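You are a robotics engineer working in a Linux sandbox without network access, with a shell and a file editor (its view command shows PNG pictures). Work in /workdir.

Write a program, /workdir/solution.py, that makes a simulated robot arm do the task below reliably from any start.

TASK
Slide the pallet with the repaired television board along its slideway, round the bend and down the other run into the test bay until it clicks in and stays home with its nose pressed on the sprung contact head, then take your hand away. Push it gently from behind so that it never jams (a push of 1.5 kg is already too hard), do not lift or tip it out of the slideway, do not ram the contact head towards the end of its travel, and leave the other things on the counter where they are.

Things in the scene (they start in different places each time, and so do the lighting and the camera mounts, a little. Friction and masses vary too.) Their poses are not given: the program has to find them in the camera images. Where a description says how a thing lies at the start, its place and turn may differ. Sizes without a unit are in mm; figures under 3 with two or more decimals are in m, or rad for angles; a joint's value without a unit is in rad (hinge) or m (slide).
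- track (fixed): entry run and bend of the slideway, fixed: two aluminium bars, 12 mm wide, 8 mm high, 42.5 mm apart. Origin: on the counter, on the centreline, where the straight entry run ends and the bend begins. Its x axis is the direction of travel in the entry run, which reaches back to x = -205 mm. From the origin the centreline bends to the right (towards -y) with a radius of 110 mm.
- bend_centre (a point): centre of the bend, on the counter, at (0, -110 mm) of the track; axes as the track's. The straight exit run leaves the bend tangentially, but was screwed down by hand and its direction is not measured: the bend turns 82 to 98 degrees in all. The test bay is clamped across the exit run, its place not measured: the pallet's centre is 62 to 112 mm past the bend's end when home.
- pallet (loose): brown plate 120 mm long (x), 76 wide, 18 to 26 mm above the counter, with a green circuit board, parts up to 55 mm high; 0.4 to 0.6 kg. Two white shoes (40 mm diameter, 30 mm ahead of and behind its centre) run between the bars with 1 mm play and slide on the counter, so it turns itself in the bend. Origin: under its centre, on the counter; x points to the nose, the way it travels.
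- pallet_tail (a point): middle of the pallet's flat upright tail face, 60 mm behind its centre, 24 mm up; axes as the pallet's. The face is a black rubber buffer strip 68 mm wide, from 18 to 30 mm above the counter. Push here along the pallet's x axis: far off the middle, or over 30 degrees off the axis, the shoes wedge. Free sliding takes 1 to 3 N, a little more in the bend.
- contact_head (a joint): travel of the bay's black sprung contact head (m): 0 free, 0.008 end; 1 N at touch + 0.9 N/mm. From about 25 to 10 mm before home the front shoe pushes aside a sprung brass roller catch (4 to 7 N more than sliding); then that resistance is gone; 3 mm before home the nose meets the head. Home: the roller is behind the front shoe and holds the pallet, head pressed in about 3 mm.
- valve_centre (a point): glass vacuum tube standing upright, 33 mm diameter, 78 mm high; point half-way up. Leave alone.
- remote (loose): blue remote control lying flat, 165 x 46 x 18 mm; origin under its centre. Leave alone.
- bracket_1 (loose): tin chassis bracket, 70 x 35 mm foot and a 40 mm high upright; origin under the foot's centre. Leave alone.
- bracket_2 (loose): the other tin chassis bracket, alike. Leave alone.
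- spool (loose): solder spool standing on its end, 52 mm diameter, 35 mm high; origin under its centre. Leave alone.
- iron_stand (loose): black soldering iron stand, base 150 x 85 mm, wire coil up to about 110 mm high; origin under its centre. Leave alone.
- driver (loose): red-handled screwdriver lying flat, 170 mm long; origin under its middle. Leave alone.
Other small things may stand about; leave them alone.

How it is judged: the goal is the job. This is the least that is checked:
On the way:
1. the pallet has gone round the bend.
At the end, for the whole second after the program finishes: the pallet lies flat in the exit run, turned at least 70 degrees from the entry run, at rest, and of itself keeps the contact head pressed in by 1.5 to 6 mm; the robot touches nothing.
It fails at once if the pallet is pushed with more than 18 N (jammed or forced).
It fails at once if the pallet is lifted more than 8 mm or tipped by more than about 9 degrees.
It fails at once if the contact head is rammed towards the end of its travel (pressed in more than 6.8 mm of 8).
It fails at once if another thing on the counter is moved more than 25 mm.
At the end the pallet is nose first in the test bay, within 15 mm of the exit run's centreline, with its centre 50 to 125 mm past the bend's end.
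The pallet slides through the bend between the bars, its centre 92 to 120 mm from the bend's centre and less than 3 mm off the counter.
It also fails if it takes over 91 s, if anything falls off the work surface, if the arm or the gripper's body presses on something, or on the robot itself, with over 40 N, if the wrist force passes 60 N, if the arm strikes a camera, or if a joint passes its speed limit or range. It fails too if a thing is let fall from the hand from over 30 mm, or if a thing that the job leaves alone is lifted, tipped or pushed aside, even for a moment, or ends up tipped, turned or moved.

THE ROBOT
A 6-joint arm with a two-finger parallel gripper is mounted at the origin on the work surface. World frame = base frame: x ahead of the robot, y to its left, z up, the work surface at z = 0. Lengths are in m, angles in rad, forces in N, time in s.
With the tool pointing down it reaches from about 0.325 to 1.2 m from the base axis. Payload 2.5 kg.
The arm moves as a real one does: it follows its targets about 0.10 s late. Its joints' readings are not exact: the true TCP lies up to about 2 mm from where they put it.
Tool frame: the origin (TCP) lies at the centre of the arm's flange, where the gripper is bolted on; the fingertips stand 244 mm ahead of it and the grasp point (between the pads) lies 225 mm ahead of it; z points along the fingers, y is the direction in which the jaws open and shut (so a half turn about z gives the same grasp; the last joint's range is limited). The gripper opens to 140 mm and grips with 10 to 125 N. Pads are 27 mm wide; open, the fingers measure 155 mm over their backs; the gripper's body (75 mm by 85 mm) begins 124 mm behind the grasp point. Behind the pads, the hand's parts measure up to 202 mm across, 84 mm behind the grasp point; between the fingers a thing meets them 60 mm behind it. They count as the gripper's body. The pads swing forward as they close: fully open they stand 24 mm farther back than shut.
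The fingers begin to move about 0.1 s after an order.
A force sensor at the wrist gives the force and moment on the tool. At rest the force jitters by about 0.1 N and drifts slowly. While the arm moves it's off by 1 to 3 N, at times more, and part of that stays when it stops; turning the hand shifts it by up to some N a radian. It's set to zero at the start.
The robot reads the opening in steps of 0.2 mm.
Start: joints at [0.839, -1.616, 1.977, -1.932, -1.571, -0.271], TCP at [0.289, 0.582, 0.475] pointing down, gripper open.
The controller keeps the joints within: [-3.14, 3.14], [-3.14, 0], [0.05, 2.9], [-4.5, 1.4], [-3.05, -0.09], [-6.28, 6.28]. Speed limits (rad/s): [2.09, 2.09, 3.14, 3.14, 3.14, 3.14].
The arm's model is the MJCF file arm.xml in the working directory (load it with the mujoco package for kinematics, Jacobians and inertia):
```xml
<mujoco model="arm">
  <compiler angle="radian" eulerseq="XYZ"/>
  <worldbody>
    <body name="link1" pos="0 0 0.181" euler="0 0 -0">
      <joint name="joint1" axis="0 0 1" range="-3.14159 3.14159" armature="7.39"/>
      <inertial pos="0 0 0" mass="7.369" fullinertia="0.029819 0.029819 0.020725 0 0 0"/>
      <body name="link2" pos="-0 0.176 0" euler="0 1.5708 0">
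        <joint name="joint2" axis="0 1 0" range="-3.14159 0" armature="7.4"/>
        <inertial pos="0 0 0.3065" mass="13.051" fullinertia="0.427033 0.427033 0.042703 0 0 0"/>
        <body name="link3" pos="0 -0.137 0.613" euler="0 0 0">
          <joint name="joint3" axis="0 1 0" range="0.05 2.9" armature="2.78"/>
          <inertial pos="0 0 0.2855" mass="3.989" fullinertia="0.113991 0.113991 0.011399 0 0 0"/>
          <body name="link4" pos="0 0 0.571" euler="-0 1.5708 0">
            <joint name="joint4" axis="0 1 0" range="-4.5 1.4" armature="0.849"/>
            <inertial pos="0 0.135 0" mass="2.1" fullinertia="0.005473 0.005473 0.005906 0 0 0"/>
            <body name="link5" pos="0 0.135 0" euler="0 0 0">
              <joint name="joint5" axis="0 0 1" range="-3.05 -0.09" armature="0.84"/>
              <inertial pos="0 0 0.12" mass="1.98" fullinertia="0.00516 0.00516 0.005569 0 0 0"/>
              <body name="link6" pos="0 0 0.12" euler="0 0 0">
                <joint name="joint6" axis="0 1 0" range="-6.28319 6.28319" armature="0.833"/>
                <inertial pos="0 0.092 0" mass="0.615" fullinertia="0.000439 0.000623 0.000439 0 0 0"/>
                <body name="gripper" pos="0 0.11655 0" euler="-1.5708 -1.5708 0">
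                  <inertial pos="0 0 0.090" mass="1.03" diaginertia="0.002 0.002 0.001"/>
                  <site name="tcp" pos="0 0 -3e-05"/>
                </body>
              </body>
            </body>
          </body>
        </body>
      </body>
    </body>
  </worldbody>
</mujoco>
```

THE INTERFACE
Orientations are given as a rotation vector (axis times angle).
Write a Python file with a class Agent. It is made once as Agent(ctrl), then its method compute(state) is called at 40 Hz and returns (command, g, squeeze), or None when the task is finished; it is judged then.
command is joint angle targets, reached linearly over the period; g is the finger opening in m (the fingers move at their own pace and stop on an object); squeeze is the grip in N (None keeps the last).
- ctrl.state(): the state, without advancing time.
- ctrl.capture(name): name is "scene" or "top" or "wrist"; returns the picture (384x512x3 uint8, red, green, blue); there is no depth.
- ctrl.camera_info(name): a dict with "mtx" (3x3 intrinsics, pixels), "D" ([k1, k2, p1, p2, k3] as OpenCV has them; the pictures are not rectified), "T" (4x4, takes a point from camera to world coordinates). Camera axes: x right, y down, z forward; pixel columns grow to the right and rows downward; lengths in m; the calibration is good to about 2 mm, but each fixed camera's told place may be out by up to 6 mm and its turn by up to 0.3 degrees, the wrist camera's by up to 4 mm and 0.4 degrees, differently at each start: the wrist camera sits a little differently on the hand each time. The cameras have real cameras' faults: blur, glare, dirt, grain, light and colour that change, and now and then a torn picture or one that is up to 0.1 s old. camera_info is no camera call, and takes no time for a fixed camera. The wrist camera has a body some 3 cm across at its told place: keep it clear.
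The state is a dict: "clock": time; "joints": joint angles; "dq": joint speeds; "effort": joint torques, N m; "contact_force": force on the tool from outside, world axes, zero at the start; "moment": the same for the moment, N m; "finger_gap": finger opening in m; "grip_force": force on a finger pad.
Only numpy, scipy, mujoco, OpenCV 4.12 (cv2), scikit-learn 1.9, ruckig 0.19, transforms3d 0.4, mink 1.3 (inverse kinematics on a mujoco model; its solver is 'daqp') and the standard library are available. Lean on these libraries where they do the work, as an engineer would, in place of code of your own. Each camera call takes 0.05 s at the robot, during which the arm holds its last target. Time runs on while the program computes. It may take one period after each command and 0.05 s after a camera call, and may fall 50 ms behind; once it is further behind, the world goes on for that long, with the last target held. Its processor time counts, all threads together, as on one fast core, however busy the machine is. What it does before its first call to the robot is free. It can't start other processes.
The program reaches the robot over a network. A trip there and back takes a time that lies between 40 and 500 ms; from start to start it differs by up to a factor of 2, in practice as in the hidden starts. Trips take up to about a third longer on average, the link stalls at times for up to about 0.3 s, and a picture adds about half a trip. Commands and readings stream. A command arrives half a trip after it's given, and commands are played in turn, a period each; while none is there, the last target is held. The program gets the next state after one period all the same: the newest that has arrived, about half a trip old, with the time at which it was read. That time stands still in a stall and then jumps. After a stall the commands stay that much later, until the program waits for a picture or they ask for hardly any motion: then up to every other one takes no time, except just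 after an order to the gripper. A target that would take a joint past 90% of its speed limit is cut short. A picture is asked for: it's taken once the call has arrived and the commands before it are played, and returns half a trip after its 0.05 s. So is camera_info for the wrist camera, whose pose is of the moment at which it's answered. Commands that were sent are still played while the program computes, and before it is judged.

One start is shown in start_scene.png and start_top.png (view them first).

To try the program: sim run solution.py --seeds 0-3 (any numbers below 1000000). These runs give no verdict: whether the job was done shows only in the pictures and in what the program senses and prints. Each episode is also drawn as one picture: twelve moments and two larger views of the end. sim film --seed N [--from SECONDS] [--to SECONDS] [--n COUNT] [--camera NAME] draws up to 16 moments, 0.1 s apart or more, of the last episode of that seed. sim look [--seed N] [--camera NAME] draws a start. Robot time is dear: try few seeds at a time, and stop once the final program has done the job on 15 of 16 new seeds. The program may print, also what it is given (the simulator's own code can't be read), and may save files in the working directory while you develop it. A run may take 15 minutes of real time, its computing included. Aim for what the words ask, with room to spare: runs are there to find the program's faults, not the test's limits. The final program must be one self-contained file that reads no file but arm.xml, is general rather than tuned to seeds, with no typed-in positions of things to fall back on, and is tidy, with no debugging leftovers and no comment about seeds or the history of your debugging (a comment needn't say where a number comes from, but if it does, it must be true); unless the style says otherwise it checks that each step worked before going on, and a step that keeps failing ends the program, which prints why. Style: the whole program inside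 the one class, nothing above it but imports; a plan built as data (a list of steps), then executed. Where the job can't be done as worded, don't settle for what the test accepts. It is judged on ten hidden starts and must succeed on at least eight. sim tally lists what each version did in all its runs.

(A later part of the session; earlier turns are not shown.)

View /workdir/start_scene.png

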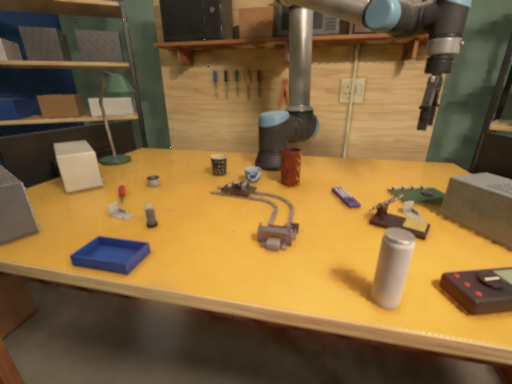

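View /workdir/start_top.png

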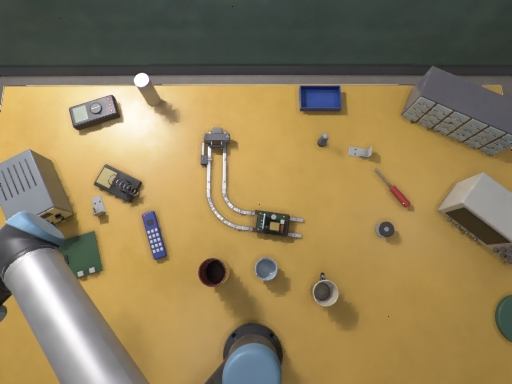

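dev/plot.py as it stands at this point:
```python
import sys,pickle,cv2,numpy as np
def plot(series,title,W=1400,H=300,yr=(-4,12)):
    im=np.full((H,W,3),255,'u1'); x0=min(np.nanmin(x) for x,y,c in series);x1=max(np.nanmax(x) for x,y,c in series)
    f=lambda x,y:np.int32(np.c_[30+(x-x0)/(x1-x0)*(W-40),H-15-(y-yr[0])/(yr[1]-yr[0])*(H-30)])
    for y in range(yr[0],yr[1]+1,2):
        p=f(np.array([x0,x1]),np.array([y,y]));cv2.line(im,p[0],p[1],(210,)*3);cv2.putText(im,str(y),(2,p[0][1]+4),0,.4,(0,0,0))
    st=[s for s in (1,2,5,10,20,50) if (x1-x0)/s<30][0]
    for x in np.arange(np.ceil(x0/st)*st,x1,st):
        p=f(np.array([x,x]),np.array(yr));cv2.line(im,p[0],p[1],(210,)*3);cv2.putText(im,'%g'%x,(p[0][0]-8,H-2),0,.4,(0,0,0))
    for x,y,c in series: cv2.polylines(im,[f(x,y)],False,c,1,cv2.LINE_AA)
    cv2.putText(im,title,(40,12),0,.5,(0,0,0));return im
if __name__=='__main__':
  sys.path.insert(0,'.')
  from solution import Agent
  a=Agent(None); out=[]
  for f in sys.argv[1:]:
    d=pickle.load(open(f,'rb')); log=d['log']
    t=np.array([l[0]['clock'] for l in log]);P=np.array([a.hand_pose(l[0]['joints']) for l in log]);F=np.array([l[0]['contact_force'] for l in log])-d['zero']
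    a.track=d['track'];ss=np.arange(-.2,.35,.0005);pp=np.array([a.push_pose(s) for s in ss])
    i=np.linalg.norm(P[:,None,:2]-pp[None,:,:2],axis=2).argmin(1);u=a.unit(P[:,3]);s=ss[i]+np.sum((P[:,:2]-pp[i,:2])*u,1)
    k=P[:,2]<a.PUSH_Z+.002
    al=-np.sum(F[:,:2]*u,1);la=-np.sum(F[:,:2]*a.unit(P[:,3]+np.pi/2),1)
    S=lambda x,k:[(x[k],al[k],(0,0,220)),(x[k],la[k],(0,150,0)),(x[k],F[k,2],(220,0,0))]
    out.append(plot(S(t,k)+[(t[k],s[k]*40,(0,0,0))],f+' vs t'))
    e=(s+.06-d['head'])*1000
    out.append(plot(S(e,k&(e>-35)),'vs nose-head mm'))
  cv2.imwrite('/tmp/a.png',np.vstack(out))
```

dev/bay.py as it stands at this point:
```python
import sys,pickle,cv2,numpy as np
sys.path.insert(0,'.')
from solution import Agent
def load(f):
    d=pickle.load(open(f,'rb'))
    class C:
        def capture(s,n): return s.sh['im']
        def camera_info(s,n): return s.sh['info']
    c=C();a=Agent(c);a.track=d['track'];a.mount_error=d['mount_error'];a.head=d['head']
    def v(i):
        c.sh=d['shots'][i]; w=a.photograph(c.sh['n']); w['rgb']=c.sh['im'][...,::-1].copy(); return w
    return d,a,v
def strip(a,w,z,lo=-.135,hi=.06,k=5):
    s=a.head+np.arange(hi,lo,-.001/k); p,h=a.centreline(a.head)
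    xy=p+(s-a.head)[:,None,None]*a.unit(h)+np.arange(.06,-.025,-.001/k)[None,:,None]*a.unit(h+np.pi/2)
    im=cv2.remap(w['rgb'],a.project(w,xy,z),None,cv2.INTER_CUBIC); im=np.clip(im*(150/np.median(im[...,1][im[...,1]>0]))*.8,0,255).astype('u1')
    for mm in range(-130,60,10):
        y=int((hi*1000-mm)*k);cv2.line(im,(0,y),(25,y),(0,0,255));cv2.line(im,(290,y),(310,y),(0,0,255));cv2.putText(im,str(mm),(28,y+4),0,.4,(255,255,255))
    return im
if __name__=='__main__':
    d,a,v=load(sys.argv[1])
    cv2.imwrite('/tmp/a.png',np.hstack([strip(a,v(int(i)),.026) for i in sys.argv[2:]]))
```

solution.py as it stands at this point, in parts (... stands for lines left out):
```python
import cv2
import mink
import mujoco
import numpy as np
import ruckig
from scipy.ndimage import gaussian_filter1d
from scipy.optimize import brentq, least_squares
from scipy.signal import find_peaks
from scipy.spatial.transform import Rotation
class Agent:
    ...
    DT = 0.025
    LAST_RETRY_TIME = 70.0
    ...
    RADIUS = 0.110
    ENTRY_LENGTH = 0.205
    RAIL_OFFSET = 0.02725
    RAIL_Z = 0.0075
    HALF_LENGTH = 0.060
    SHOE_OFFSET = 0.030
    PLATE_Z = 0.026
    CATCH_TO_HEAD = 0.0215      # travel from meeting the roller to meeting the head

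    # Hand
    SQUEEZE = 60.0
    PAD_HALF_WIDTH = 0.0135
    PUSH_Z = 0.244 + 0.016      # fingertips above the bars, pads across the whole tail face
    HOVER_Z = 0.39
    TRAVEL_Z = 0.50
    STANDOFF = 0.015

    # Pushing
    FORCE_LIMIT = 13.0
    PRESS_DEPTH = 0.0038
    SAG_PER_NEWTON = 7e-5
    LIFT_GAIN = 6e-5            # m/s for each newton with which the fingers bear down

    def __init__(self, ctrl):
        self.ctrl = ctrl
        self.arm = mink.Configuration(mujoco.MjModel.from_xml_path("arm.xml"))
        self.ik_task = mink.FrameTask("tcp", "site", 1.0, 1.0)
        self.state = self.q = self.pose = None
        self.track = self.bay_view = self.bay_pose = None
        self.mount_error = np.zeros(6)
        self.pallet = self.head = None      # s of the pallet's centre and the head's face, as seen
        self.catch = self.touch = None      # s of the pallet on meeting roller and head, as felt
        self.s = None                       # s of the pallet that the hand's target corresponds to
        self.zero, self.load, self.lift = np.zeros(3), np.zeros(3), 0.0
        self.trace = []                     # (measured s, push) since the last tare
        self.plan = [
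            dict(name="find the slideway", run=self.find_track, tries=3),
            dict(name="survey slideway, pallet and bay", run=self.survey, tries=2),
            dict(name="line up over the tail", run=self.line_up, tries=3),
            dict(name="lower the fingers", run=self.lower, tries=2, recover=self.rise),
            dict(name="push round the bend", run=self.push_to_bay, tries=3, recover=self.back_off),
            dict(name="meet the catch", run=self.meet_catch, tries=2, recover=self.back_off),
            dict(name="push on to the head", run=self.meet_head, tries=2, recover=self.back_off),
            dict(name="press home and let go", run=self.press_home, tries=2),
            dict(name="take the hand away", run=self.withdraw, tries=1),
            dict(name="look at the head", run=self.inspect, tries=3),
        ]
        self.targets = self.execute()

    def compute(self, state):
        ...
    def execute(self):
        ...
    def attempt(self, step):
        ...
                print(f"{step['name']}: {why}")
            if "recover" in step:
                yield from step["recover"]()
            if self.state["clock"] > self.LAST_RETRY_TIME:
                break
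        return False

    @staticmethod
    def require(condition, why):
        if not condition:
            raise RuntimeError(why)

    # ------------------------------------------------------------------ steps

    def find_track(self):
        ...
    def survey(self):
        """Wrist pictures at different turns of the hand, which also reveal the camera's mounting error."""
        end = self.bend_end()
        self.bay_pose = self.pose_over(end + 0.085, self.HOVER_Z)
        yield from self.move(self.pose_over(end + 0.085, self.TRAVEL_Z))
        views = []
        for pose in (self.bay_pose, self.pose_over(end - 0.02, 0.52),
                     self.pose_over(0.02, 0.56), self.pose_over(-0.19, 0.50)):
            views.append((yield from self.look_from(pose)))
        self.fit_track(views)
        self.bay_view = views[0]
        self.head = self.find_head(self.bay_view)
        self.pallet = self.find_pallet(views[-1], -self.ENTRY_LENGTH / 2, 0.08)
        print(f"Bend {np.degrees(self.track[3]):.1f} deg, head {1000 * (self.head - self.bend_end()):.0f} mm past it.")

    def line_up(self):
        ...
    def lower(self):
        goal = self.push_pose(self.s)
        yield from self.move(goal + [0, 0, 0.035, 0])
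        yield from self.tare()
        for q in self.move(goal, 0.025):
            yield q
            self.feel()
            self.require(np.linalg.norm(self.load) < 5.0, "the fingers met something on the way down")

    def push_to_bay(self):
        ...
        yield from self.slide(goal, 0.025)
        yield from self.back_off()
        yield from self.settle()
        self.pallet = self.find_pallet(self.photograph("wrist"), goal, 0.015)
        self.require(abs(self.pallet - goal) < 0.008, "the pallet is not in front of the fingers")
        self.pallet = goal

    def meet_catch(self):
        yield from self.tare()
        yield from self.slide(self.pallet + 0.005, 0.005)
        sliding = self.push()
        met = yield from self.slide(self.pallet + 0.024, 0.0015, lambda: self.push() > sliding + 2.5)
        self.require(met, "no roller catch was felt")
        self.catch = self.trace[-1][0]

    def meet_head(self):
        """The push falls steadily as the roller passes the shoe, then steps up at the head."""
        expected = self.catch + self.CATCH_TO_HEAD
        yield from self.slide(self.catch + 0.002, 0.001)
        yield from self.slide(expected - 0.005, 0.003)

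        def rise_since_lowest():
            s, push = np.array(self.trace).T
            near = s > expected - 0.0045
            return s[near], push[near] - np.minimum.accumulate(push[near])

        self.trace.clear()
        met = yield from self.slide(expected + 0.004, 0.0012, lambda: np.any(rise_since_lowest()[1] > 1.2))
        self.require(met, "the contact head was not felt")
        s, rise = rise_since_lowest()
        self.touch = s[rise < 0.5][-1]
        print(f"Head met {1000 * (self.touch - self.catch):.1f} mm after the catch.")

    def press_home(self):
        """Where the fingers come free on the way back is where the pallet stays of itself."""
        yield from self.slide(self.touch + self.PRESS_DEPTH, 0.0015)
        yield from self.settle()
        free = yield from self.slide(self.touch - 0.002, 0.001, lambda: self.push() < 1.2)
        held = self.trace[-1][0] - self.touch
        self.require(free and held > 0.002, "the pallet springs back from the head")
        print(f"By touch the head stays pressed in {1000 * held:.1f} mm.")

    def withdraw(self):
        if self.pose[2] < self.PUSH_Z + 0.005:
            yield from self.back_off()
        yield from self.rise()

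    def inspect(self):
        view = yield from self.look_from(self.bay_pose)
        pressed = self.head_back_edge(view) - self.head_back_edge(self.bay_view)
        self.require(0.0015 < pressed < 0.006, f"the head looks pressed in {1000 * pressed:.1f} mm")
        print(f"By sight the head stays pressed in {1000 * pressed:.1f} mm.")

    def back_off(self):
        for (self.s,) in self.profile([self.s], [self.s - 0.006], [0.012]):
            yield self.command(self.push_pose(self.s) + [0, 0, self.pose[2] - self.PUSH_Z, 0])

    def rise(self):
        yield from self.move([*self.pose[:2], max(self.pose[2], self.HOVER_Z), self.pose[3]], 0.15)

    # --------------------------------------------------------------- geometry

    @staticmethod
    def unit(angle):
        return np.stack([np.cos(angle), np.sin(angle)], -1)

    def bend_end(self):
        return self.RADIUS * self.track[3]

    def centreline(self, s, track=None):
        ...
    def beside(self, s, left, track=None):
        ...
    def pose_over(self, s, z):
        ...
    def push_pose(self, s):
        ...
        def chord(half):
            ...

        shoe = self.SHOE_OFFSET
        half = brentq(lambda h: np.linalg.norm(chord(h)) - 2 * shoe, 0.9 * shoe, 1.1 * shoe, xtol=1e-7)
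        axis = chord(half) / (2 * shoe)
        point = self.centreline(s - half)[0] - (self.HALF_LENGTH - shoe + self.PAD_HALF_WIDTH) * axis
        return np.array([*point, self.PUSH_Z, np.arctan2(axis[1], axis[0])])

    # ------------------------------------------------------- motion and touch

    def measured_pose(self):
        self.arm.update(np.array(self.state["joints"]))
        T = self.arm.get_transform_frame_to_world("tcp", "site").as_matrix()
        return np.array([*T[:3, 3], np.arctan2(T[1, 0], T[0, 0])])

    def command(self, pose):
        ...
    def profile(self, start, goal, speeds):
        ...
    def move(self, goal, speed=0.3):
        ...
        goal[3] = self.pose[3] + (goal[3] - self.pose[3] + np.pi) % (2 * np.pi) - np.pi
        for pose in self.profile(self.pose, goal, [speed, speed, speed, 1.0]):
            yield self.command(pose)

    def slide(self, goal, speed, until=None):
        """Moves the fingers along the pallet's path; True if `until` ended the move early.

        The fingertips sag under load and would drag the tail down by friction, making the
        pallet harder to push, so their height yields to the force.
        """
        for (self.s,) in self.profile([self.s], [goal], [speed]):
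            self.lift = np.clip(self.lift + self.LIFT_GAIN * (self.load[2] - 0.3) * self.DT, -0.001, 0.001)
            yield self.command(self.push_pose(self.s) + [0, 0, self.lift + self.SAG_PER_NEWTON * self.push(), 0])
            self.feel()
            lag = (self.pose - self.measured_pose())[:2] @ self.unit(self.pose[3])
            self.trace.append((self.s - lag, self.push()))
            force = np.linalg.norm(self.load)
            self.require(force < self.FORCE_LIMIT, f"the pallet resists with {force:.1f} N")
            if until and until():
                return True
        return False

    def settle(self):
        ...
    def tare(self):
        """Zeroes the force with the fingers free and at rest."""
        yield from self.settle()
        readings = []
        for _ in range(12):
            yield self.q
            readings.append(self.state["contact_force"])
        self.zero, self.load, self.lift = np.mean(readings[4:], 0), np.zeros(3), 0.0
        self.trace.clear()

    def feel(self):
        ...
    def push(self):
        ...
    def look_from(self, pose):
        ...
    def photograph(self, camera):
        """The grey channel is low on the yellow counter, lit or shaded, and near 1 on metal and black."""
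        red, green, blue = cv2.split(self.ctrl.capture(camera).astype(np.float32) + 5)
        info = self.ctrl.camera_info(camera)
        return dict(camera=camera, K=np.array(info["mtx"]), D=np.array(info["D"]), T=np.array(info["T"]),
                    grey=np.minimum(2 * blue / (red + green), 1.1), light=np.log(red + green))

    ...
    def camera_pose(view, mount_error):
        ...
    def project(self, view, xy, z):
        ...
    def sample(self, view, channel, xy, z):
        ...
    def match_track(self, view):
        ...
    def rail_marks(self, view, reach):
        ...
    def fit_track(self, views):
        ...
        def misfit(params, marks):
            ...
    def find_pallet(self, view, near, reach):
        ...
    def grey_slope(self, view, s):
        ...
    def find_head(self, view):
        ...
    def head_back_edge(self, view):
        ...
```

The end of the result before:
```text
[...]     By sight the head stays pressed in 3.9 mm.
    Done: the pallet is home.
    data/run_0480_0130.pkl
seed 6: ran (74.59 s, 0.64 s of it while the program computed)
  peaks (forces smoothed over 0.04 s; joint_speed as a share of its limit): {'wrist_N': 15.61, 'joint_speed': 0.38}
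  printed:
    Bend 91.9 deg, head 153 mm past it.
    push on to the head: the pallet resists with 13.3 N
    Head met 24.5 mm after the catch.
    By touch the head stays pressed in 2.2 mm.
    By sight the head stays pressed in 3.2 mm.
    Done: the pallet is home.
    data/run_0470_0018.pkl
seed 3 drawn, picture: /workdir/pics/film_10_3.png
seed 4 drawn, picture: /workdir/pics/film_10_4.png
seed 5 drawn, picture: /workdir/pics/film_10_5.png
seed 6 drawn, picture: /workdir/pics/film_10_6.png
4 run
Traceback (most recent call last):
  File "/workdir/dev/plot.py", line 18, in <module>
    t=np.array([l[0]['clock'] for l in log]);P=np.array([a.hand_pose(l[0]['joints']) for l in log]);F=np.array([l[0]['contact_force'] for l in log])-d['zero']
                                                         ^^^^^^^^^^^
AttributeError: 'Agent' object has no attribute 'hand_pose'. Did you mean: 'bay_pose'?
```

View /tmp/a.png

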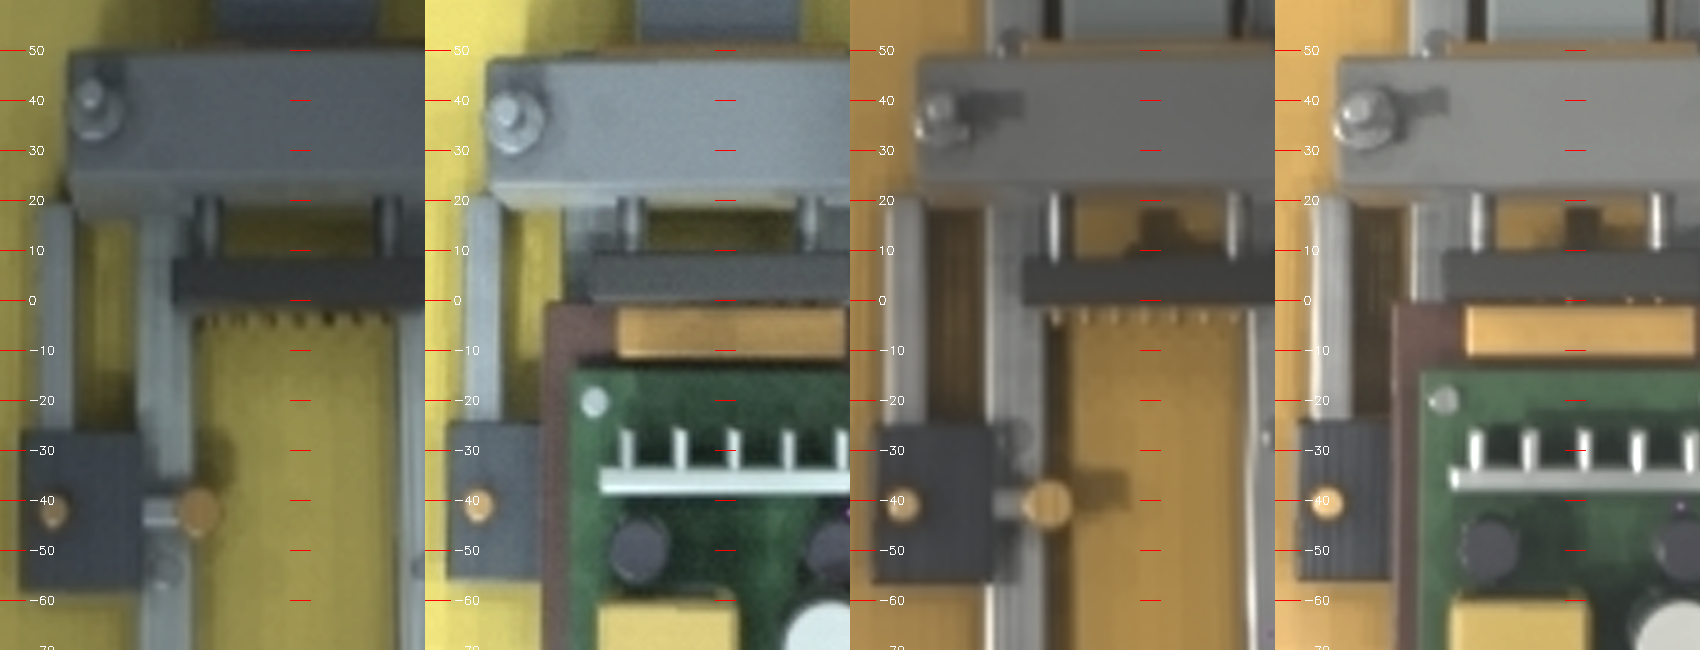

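```bash
cd /workdir; sed -i "s/a=Agent(None); out=\[\]/a=Agent(None); out=[]\n  def hp(q): a.state=dict(joints=q); return a.measured_pose()\n  a.hand_pose=hp/; s/yr=(-4,12)/yr=(-4,16)/; s/H=300/H=240/" dev/plot.py; python dev/plot.py data/run*
```

View /tmp/a.png

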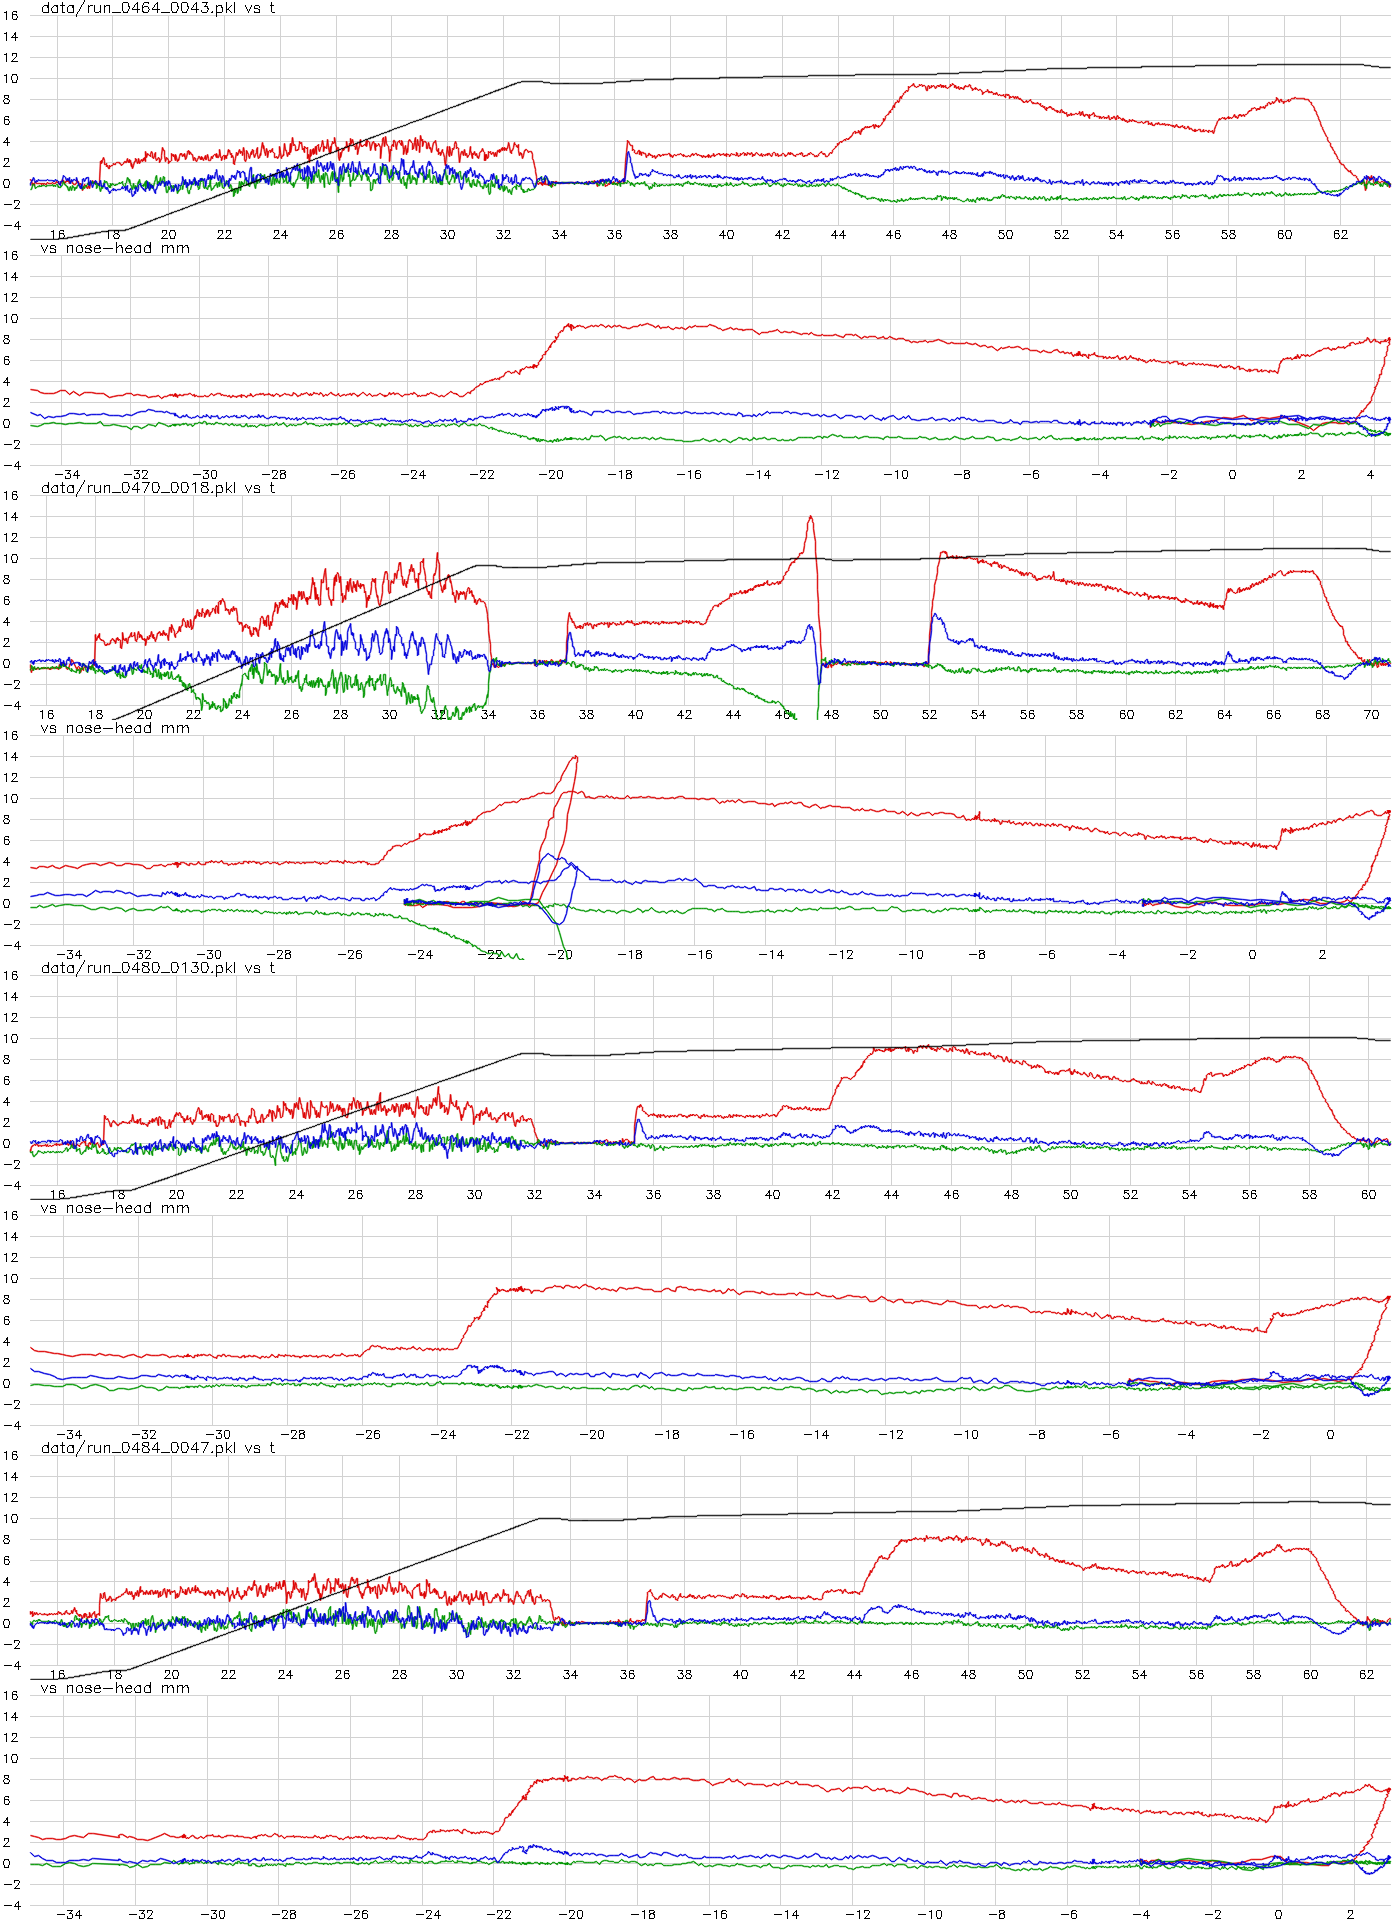

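```bash
cd /workdir; cat > dev/fit.py <<'E'
import sys; sys.path.insert(0,'dev')
from bay import *
rows=[]
for f in sys.argv[1:]:
    d,a,v=load(f); print(f,a.track,(a.mount_error*1000).round(1)); ims=[]
    for i in range(1,7):
        w=v(i); im=w['rgb']; s=np.arange(-.205,.32,.005)
        for side in (-1,1):
            for p in a.project(w,a.beside(s,side*a.RAIL_OFFSET),a.RAIL_Z): cv2.circle(im,np.int32(p*16),10,(0,0,255),-1,cv2.LINE_AA,4)
        r,ss,sd=a.rail_marks(w,.006);T=a.camera_pose(w,a.mount_error);r=r@T[:3,:3].T;seen=T[:2,3]+r[:,:2]*(a.RAIL_Z-T[2,3])/r[:,2:];p,h=a.centreline(ss)
        e=(np.sum((seen-p)*a.unit(h+np.pi/2),1)-sd*a.RAIL_OFFSET)*1000
        print(i,[(int(k.sum()),round(float(np.median(e[k])),1)) if k.sum() else None for k in (ss<-.1,(ss>-.1)&(ss<0),(ss>0)&(ss<.085),(ss>.085)&(ss<.17),ss>.17)])
        ims.append(im)
    rows.append(np.vstack([np.hstack(ims[:3]),np.hstack(ims[3:])]))
cv2.imwrite('/tmp/a.png',rows[0])
E
python dev/fit.py data/run_0470_0018.pkl data/run_0464_0043.pkl data/run_048*
```

View /tmp/a.png

```text
data/run_0470_0018.pkl [ 0.47030609 -0.01859562  1.5051884   1.60329994] [-1.4  1.5  3.3  6.   3.1 -5.3]
1 [None, (1, -2.5), (6, -2.5), (14, -1.5), (42, 0.0)]
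2 [None, (25, -0.0), (23, 0.5), (36, 0.0), (57, -0.0)]
3 [(3, -5.0), (29, -0.5), (38, 0.5), (42, 0.0), (57, -0.0)]
4 [(6, 3.0), (44, -0.5), (13, 0.0), None, None]
5 [(8, 3.0), (16, -1.0), None, None, None]
6 [None, (11, -0.5), (12, 2.8), (13, 0.5), (5, 5.0)]
data/run_0464_0043.pkl [ 0.4647694  -0.04364149  1.60231192  1.66189149] [-1.3  2.3  3.8  6.3  6.4 -6. ]
1 [None, None, None, (10, -3.8), (43, 0.0)]
2 [(10, -0.0), (17, 0.0), (23, -0.0), (32, 0.0), (61, -0.0)]
3 [None, (26, -0.5), (44, 0.0), (42, 0.0), (61, -0.0)]
4 [(20, 0.7), (32, -0.0), (12, -0.0), None, None]
5 [(21, 1.5), (20, -0.3), None, None, None]
6 [None, (9, -0.5), (4, 4.5), (12, 0.7), (14, 3.5)]
data/run_0480_0130.pkl [0.48080187 0.13027245 1.48171503 1.69803407] [-0.4  2.2  0.  -1.2  0.7 -9.5]
1 [(4, 3.5), None, (2, 1.5), (7, -2.0), (41, -0.0)]
2 [(8, -0.5), (16, -0.0), (25, -0.0), (38, 0.0), (59, -0.0)]
3 [(2, 1.7), (24, -0.0), (44, 0.0), (42, 0.5), (58, -0.5)]
4 [(23, 1.0), (32, -0.0), (12, 0.0), None, None]
5 [(22, -0.5), (20, -0.7), None, None, None]
6 [None, (16, -1.0), (27, -1.5), (18, -0.0), (11, 5.5)]
data/run_0484_0047.pkl [0.48403246 0.04736564 1.4002303  1.6605179 ] [ 0.5  2.9 -1.1  5.   1.2 -2. ]
1 [None, (1, -4.0), (6, -1.0), (20, -0.5), (47, -0.0)]
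2 [(8, -0.5), (19, 0.0), (24, -0.0), (40, -0.0), (63, 0.0)]
3 [(2, -3.0), (32, -0.0), (44, -0.0), (42, 0.0), (63, -0.0)]
4 [(22, 1.0), (33, -0.0), (13, 0.0), None, None]
5 [(23, 0.0), (18, -0.5), None, None, None]
6 [None, (11, -0.5), (11, -0.5), (11, -4.0), (15, 0.5)]
```

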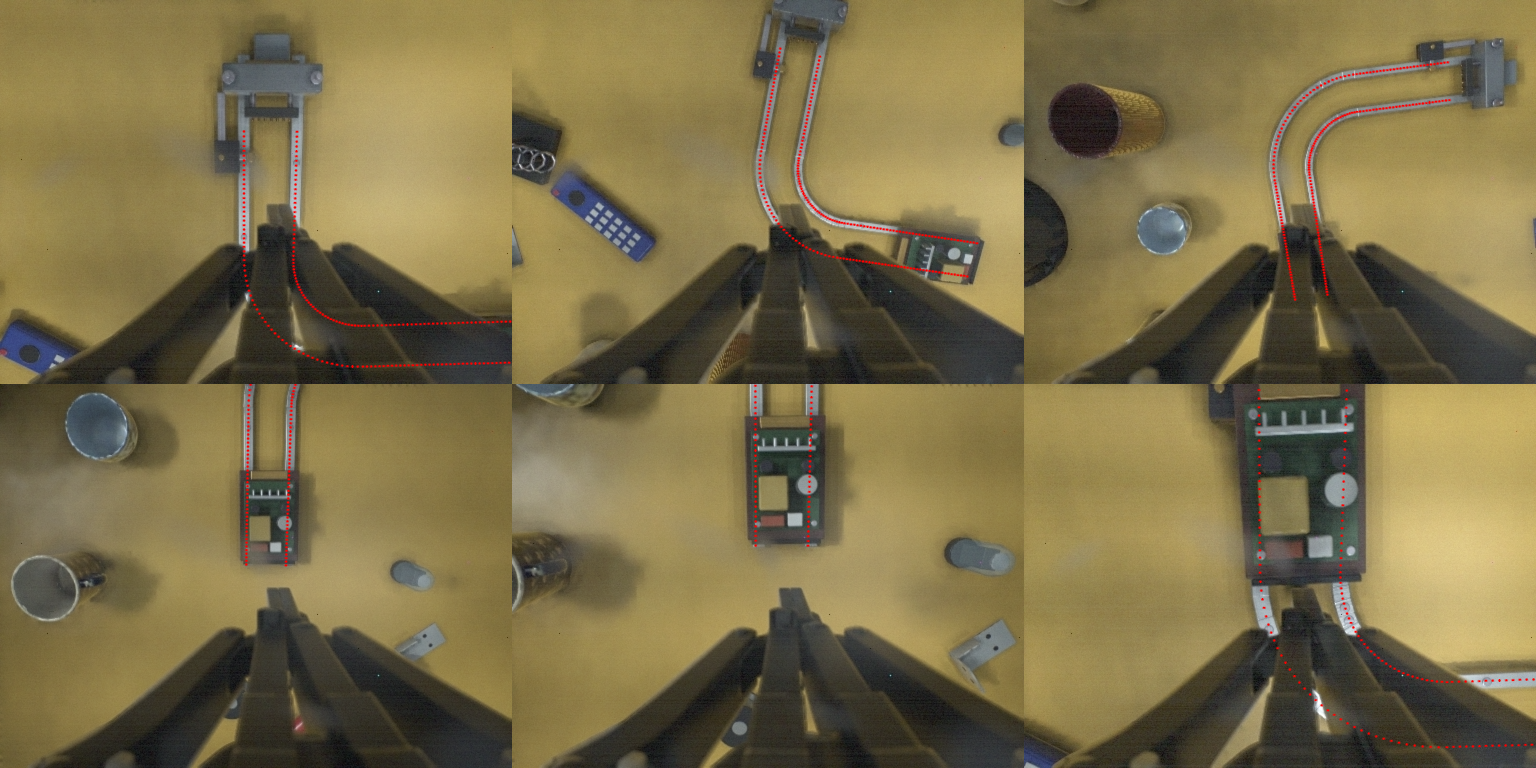

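```bash
cd /workdir; python - <<'E'
s=open('solution.py').read()
def rep(a,b):
    global s
    assert s.count(a)==1,a
    s=s.replace(a,b)
def between(a,b,new):
    global s
    i=s.index(a);j=s.index(b,i);s=s[:i]+new+s[j:]
rep("CATCH_TO_HEAD = 0.0215      # travel from meeting the roller to meeting the head","CATCH_TO_HEAD = 0.021       # travel from taking the roller's full load to meeting the head")
rep("    PUSH_Z = 0.244 + 0.016      # fingertips above the bars, pads across the whole tail face","    FINGER_LENGTH = 0.244\n    PUSH_Z = FINGER_LENGTH + 0.016      # fingertips above the bars, pads across the whole tail face")
between("    PRESS_DEPTH","    def __init__",'''    SAG_PER_NEWTON = 7e-5
    SIDE_GAIN, SIDE_RANGE = 3.5e-4, 0.008       # m/s for each newton of sideways force; m
    LIFT_GAIN, LIFT_RANGE = 6e-5, 0.001         # m/s for each newton of upward force; m

''')
rep("        self.zero, self.load, self.lift = np.zeros(3), np.zeros(3), 0.0\n        self.trace = []                     # (measured s, push) since the last tare",
"""        self.side = self.lift = 0.0         # how far the fingers have yielded to the left and upward
        self.zero, self.load = np.zeros(3), np.zeros(3)
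        self.trace = []                     # (measured s, push) during the last slide
        self.press_depth = 0.0042""")
rep('''            dict(name="push on to the head", run=self.meet_head, tries=2, recover=self.back_off),
            dict(name="press home and let go", run=self.press_home, tries=2),''',
'''            dict(name="push past the catch", run=self.pass_catch, tries=2, recover=self.back_off),
            dict(name="meet the head", run=self.meet_head, tries=1),
            dict(name="press home and let go", run=self.press_home, tries=2),''')
rep("self.pose_over(0.02, 0.56)","self.pose_over(-0.05, 0.56)")
between("    def meet_catch","    def withdraw",'''    def meet_catch(self):
        """The push ramps up as the front shoe takes the roller's load; the ramp's top marks the place."""
        def loaded_for(distance):
            loaded = [s for s, push in self.trace if push > sliding + 2.5]
            return bool(loaded) and loaded[-1] - loaded[0] > distance

        yield from self.tare()
        yield from self.slide(self.pallet + 0.007, 0.006)
        sliding = self.push()
        met = yield from self.slide(self.pallet + 0.026, 0.0015, lambda: loaded_for(0.0035))
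        self.require(met, "no roller catch was felt")
        s, push = np.array(self.trace).T
        self.catch = s[push > push.max() - 1.0][0]

    def pass_catch(self):
        yield from self.slide(self.catch + self.CATCH_TO_HEAD - 0.004, 0.003)
        push = np.array(self.trace)[:, 1]
        self.require(push[-1] < push.max() - 1.0, "the catch's resistance does not ease")

    def meet_head(self):
        """The push keeps falling as the roller passes behind the shoe, then steps up at the head."""
        def rise():
            push = np.array(self.trace)[:, 1]
            return push - np.minimum.accumulate(push)

        met = yield from self.slide(self.catch + self.CATCH_TO_HEAD + 0.003, 0.0012, lambda: rise()[-1] > 1.2)
        self.require(met, "the contact head was not felt")
        self.touch = np.array(self.trace)[rise() < 0.5, 0][-1]
        print(f"Head met {1000 * (self.touch - self.catch):.1f} mm after the catch.")

    def press_home(self):
        """Where the fingers come free on the way back is where the pallet stays of itself."""
        yield from self.slide(self.touch + self.press_depth, 0.0015)
        self.press_depth += 0.0007      # a second try goes a little deeper
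        yield from self.settle()
        free = yield from self.slide(self.touch - 0.002, 0.001, lambda: self.push() < 1.2)
        held = self.trace[-1][0] - self.touch
        self.require(free and held > 0.0018, "the pallet springs back from the head")
        print(f"By touch the head stays pressed in {1000 * held:.1f} mm.")

''')
rep("yield self.command(self.push_pose(self.s) + [0, 0, self.pose[2] - self.PUSH_Z, 0])","yield self.command(self.yielded_pose())")
rep('''    # ------------------------------------------------------- motion and touch
''','''    def yielded_pose(self):
        pose = self.push_pose(self.s)
        pose[:2] += self.side * self.unit(pose[3] + np.pi / 2)
        pose[2] += self.lift + self.SAG_PER_NEWTON * self.push()
        return pose

    # ------------------------------------------------------- motion and touch
''')
between("        The fingertips sag under load","            self.feel()\n            lag",'''        The pads cling to the rubber tail. Held stiffly they would skew the shoes, and drag the
        tail down as the arm sags under load, so they yield to sideways and vertical force.
        """
        self.trace = []
        for (self.s,) in self.profile([self.s], [goal], [speed]):
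            sideways = self.load[:2] @ self.unit(self.pose[3] + np.pi / 2)
            self.side = np.clip(self.side + self.SIDE_GAIN * sideways * self.DT, -self.SIDE_RANGE, self.SIDE_RANGE)
            self.lift = np.clip(self.lift + self.LIFT_GAIN * self.load[2] * self.DT, -self.LIFT_RANGE, self.LIFT_RANGE)
            yield self.command(self.yielded_pose())
''')
rep("self.zero, self.load, self.lift = np.mean(readings[4:], 0), np.zeros(3), 0.0\n        self.trace.clear()","self.zero, self.load = np.mean(readings[4:], 0), np.zeros(3)")
between("        return dict(camera=camera","    @staticmethod\n    def camera_pose",'''        view = dict(camera=camera, K=np.array(info["mtx"]), D=np.array(info["D"]), T=np.array(info["T"]),
                    grey=np.minimum(2 * blue / (red + green), 1.1), light=np.log(red + green))
        if camera == "wrist":       # the fingers fill the rows below their tips
            ahead_of_tips = self.pose[:2] + (self.PAD_HALF_WIDTH + 0.005) * self.unit(self.pose[3])
            row = self.project(view, ahead_of_tips, self.pose[2] - self.FINGER_LENGTH)[1]
            view["grey"][int(row):] = np.nan
        return view

''')
open('solution.py','w').write(s)
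E
sed -i "s/c.sh=d\['shots'\]\[i\]; /c.sh=d['shots'][i]; a.pose=c.sh['pose']; /" dev/bay.py
cat > dev/refit.py <<'E'
import sys; sys.path.insert(0,'dev')
from bay import *
for f in sys.argv[1:]:
    d,a,v=load(f); o=a.track.copy(); a.fit_track([v(i) for i in range(1,5)]); print(f,((a.track-o)*[1e3,1e3,57.3,57.3]).round(2),(a.mount_error*1000).round(1), np.isfinite(v(1)['grey'][:,0]).sum())
E
python dev/refit.py data/run*
cat solution.py dev/hook.py > dev/logged.py; mkdir -p old; mv data/run* old; sim run dev/logged.py --seeds 6-9; python dev/plot.py data/run*
```

View /tmp/a.png

```text
data/run_0464_0043.pkl [-0.27  0.2   0.06  0.19] [ 0.  -0.6  2.3  0.6  3.4 -7.3] 195
data/run_0470_0018.pkl [-0.31  0.69 -0.28 -0.37] [-0.9 -0.8  3.7  1.4  2.  -8.3] 196
data/run_0480_0130.pkl [-0.31  0.35  0.02  0.08] [ -0.6   1.6  -0.3  -1.9   0.4 -10. ] 191
data/run_0484_0047.pkl [-0.02  0.19 -0.04  0.  ] [ 0.4  0.4 -1.4  0.5  1.3 -1.7] 193
seed 6: ran (65.19 s, 0.62 s of it while the program computed)
  peaks (forces smoothed over 0.04 s; joint_speed as a share of its limit): {'wrist_N': 9.56, 'joint_speed': 0.41}
  printed:
    Bend 93.0 deg, head 153 mm past it.
    Head met 20.6 mm after the catch.
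    By touch the head stays pressed in 2.6 mm.
    By sight the head stays pressed in 3.5 mm.
    Done: the pallet is home.
    data/run_0470_0020.pkl
seed 7: ran (64.54 s, 0.59 s of it while the program computed)
  peaks (forces smoothed over 0.04 s; joint_speed as a share of its limit): {'wrist_N': 9.01, 'joint_speed': 0.41}
  printed:
    Bend 85.2 deg, head 158 mm past it.
    Head met 20.5 mm after the catch.
    By touch the head stays pressed in 2.6 mm.
    By sight the head stays pressed in 2.5 mm.
    Done: the pallet is home.
    data/run_0480_0027.pkl
seed 8: ran (62.38 s, 0.57 s of it while the program computed)
  peaks (forces smoothed over 0.04 s; joint_speed as a share of its limit): {'wrist_N': 7.61, 'joint_speed': 0.41}
  printed:
    Bend 91.9 deg, head 125 mm past it.
    Head met 20.0 mm after the catch.
    By touch the head stays pressed in 2.9 mm.
    By sight the head stays pressed in 4.9 mm.
    Done: the pallet is home.
    data/run_0466_0049.pkl
seed 9: ran (65.13 s, 0.6 s of it while the program computed)
  peaks (forces smoothed over 0.04 s; joint_speed as a share of its limit): {'wrist_N': 8.55, 'joint_speed': 0.4}
  printed:
    Bend 85.9 deg, head 153 mm past it.
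    Head met 20.5 mm after the catch.
    By touch the head stays pressed in 2.7 mm.
    By sight the head stays pressed in 2.5 mm.
    Done: the pallet is home.
    data/run_0501_0122.pkl
seed 6 drawn, picture: /workdir/pics/film_14_6.png
seed 7 drawn, picture: /workdir/pics/film_14_7.png
seed 8 drawn, picture: /workdir/pics/film_14_8.png
seed 9 drawn, picture: /workdir/pics/film_14_9.png
4 run
```

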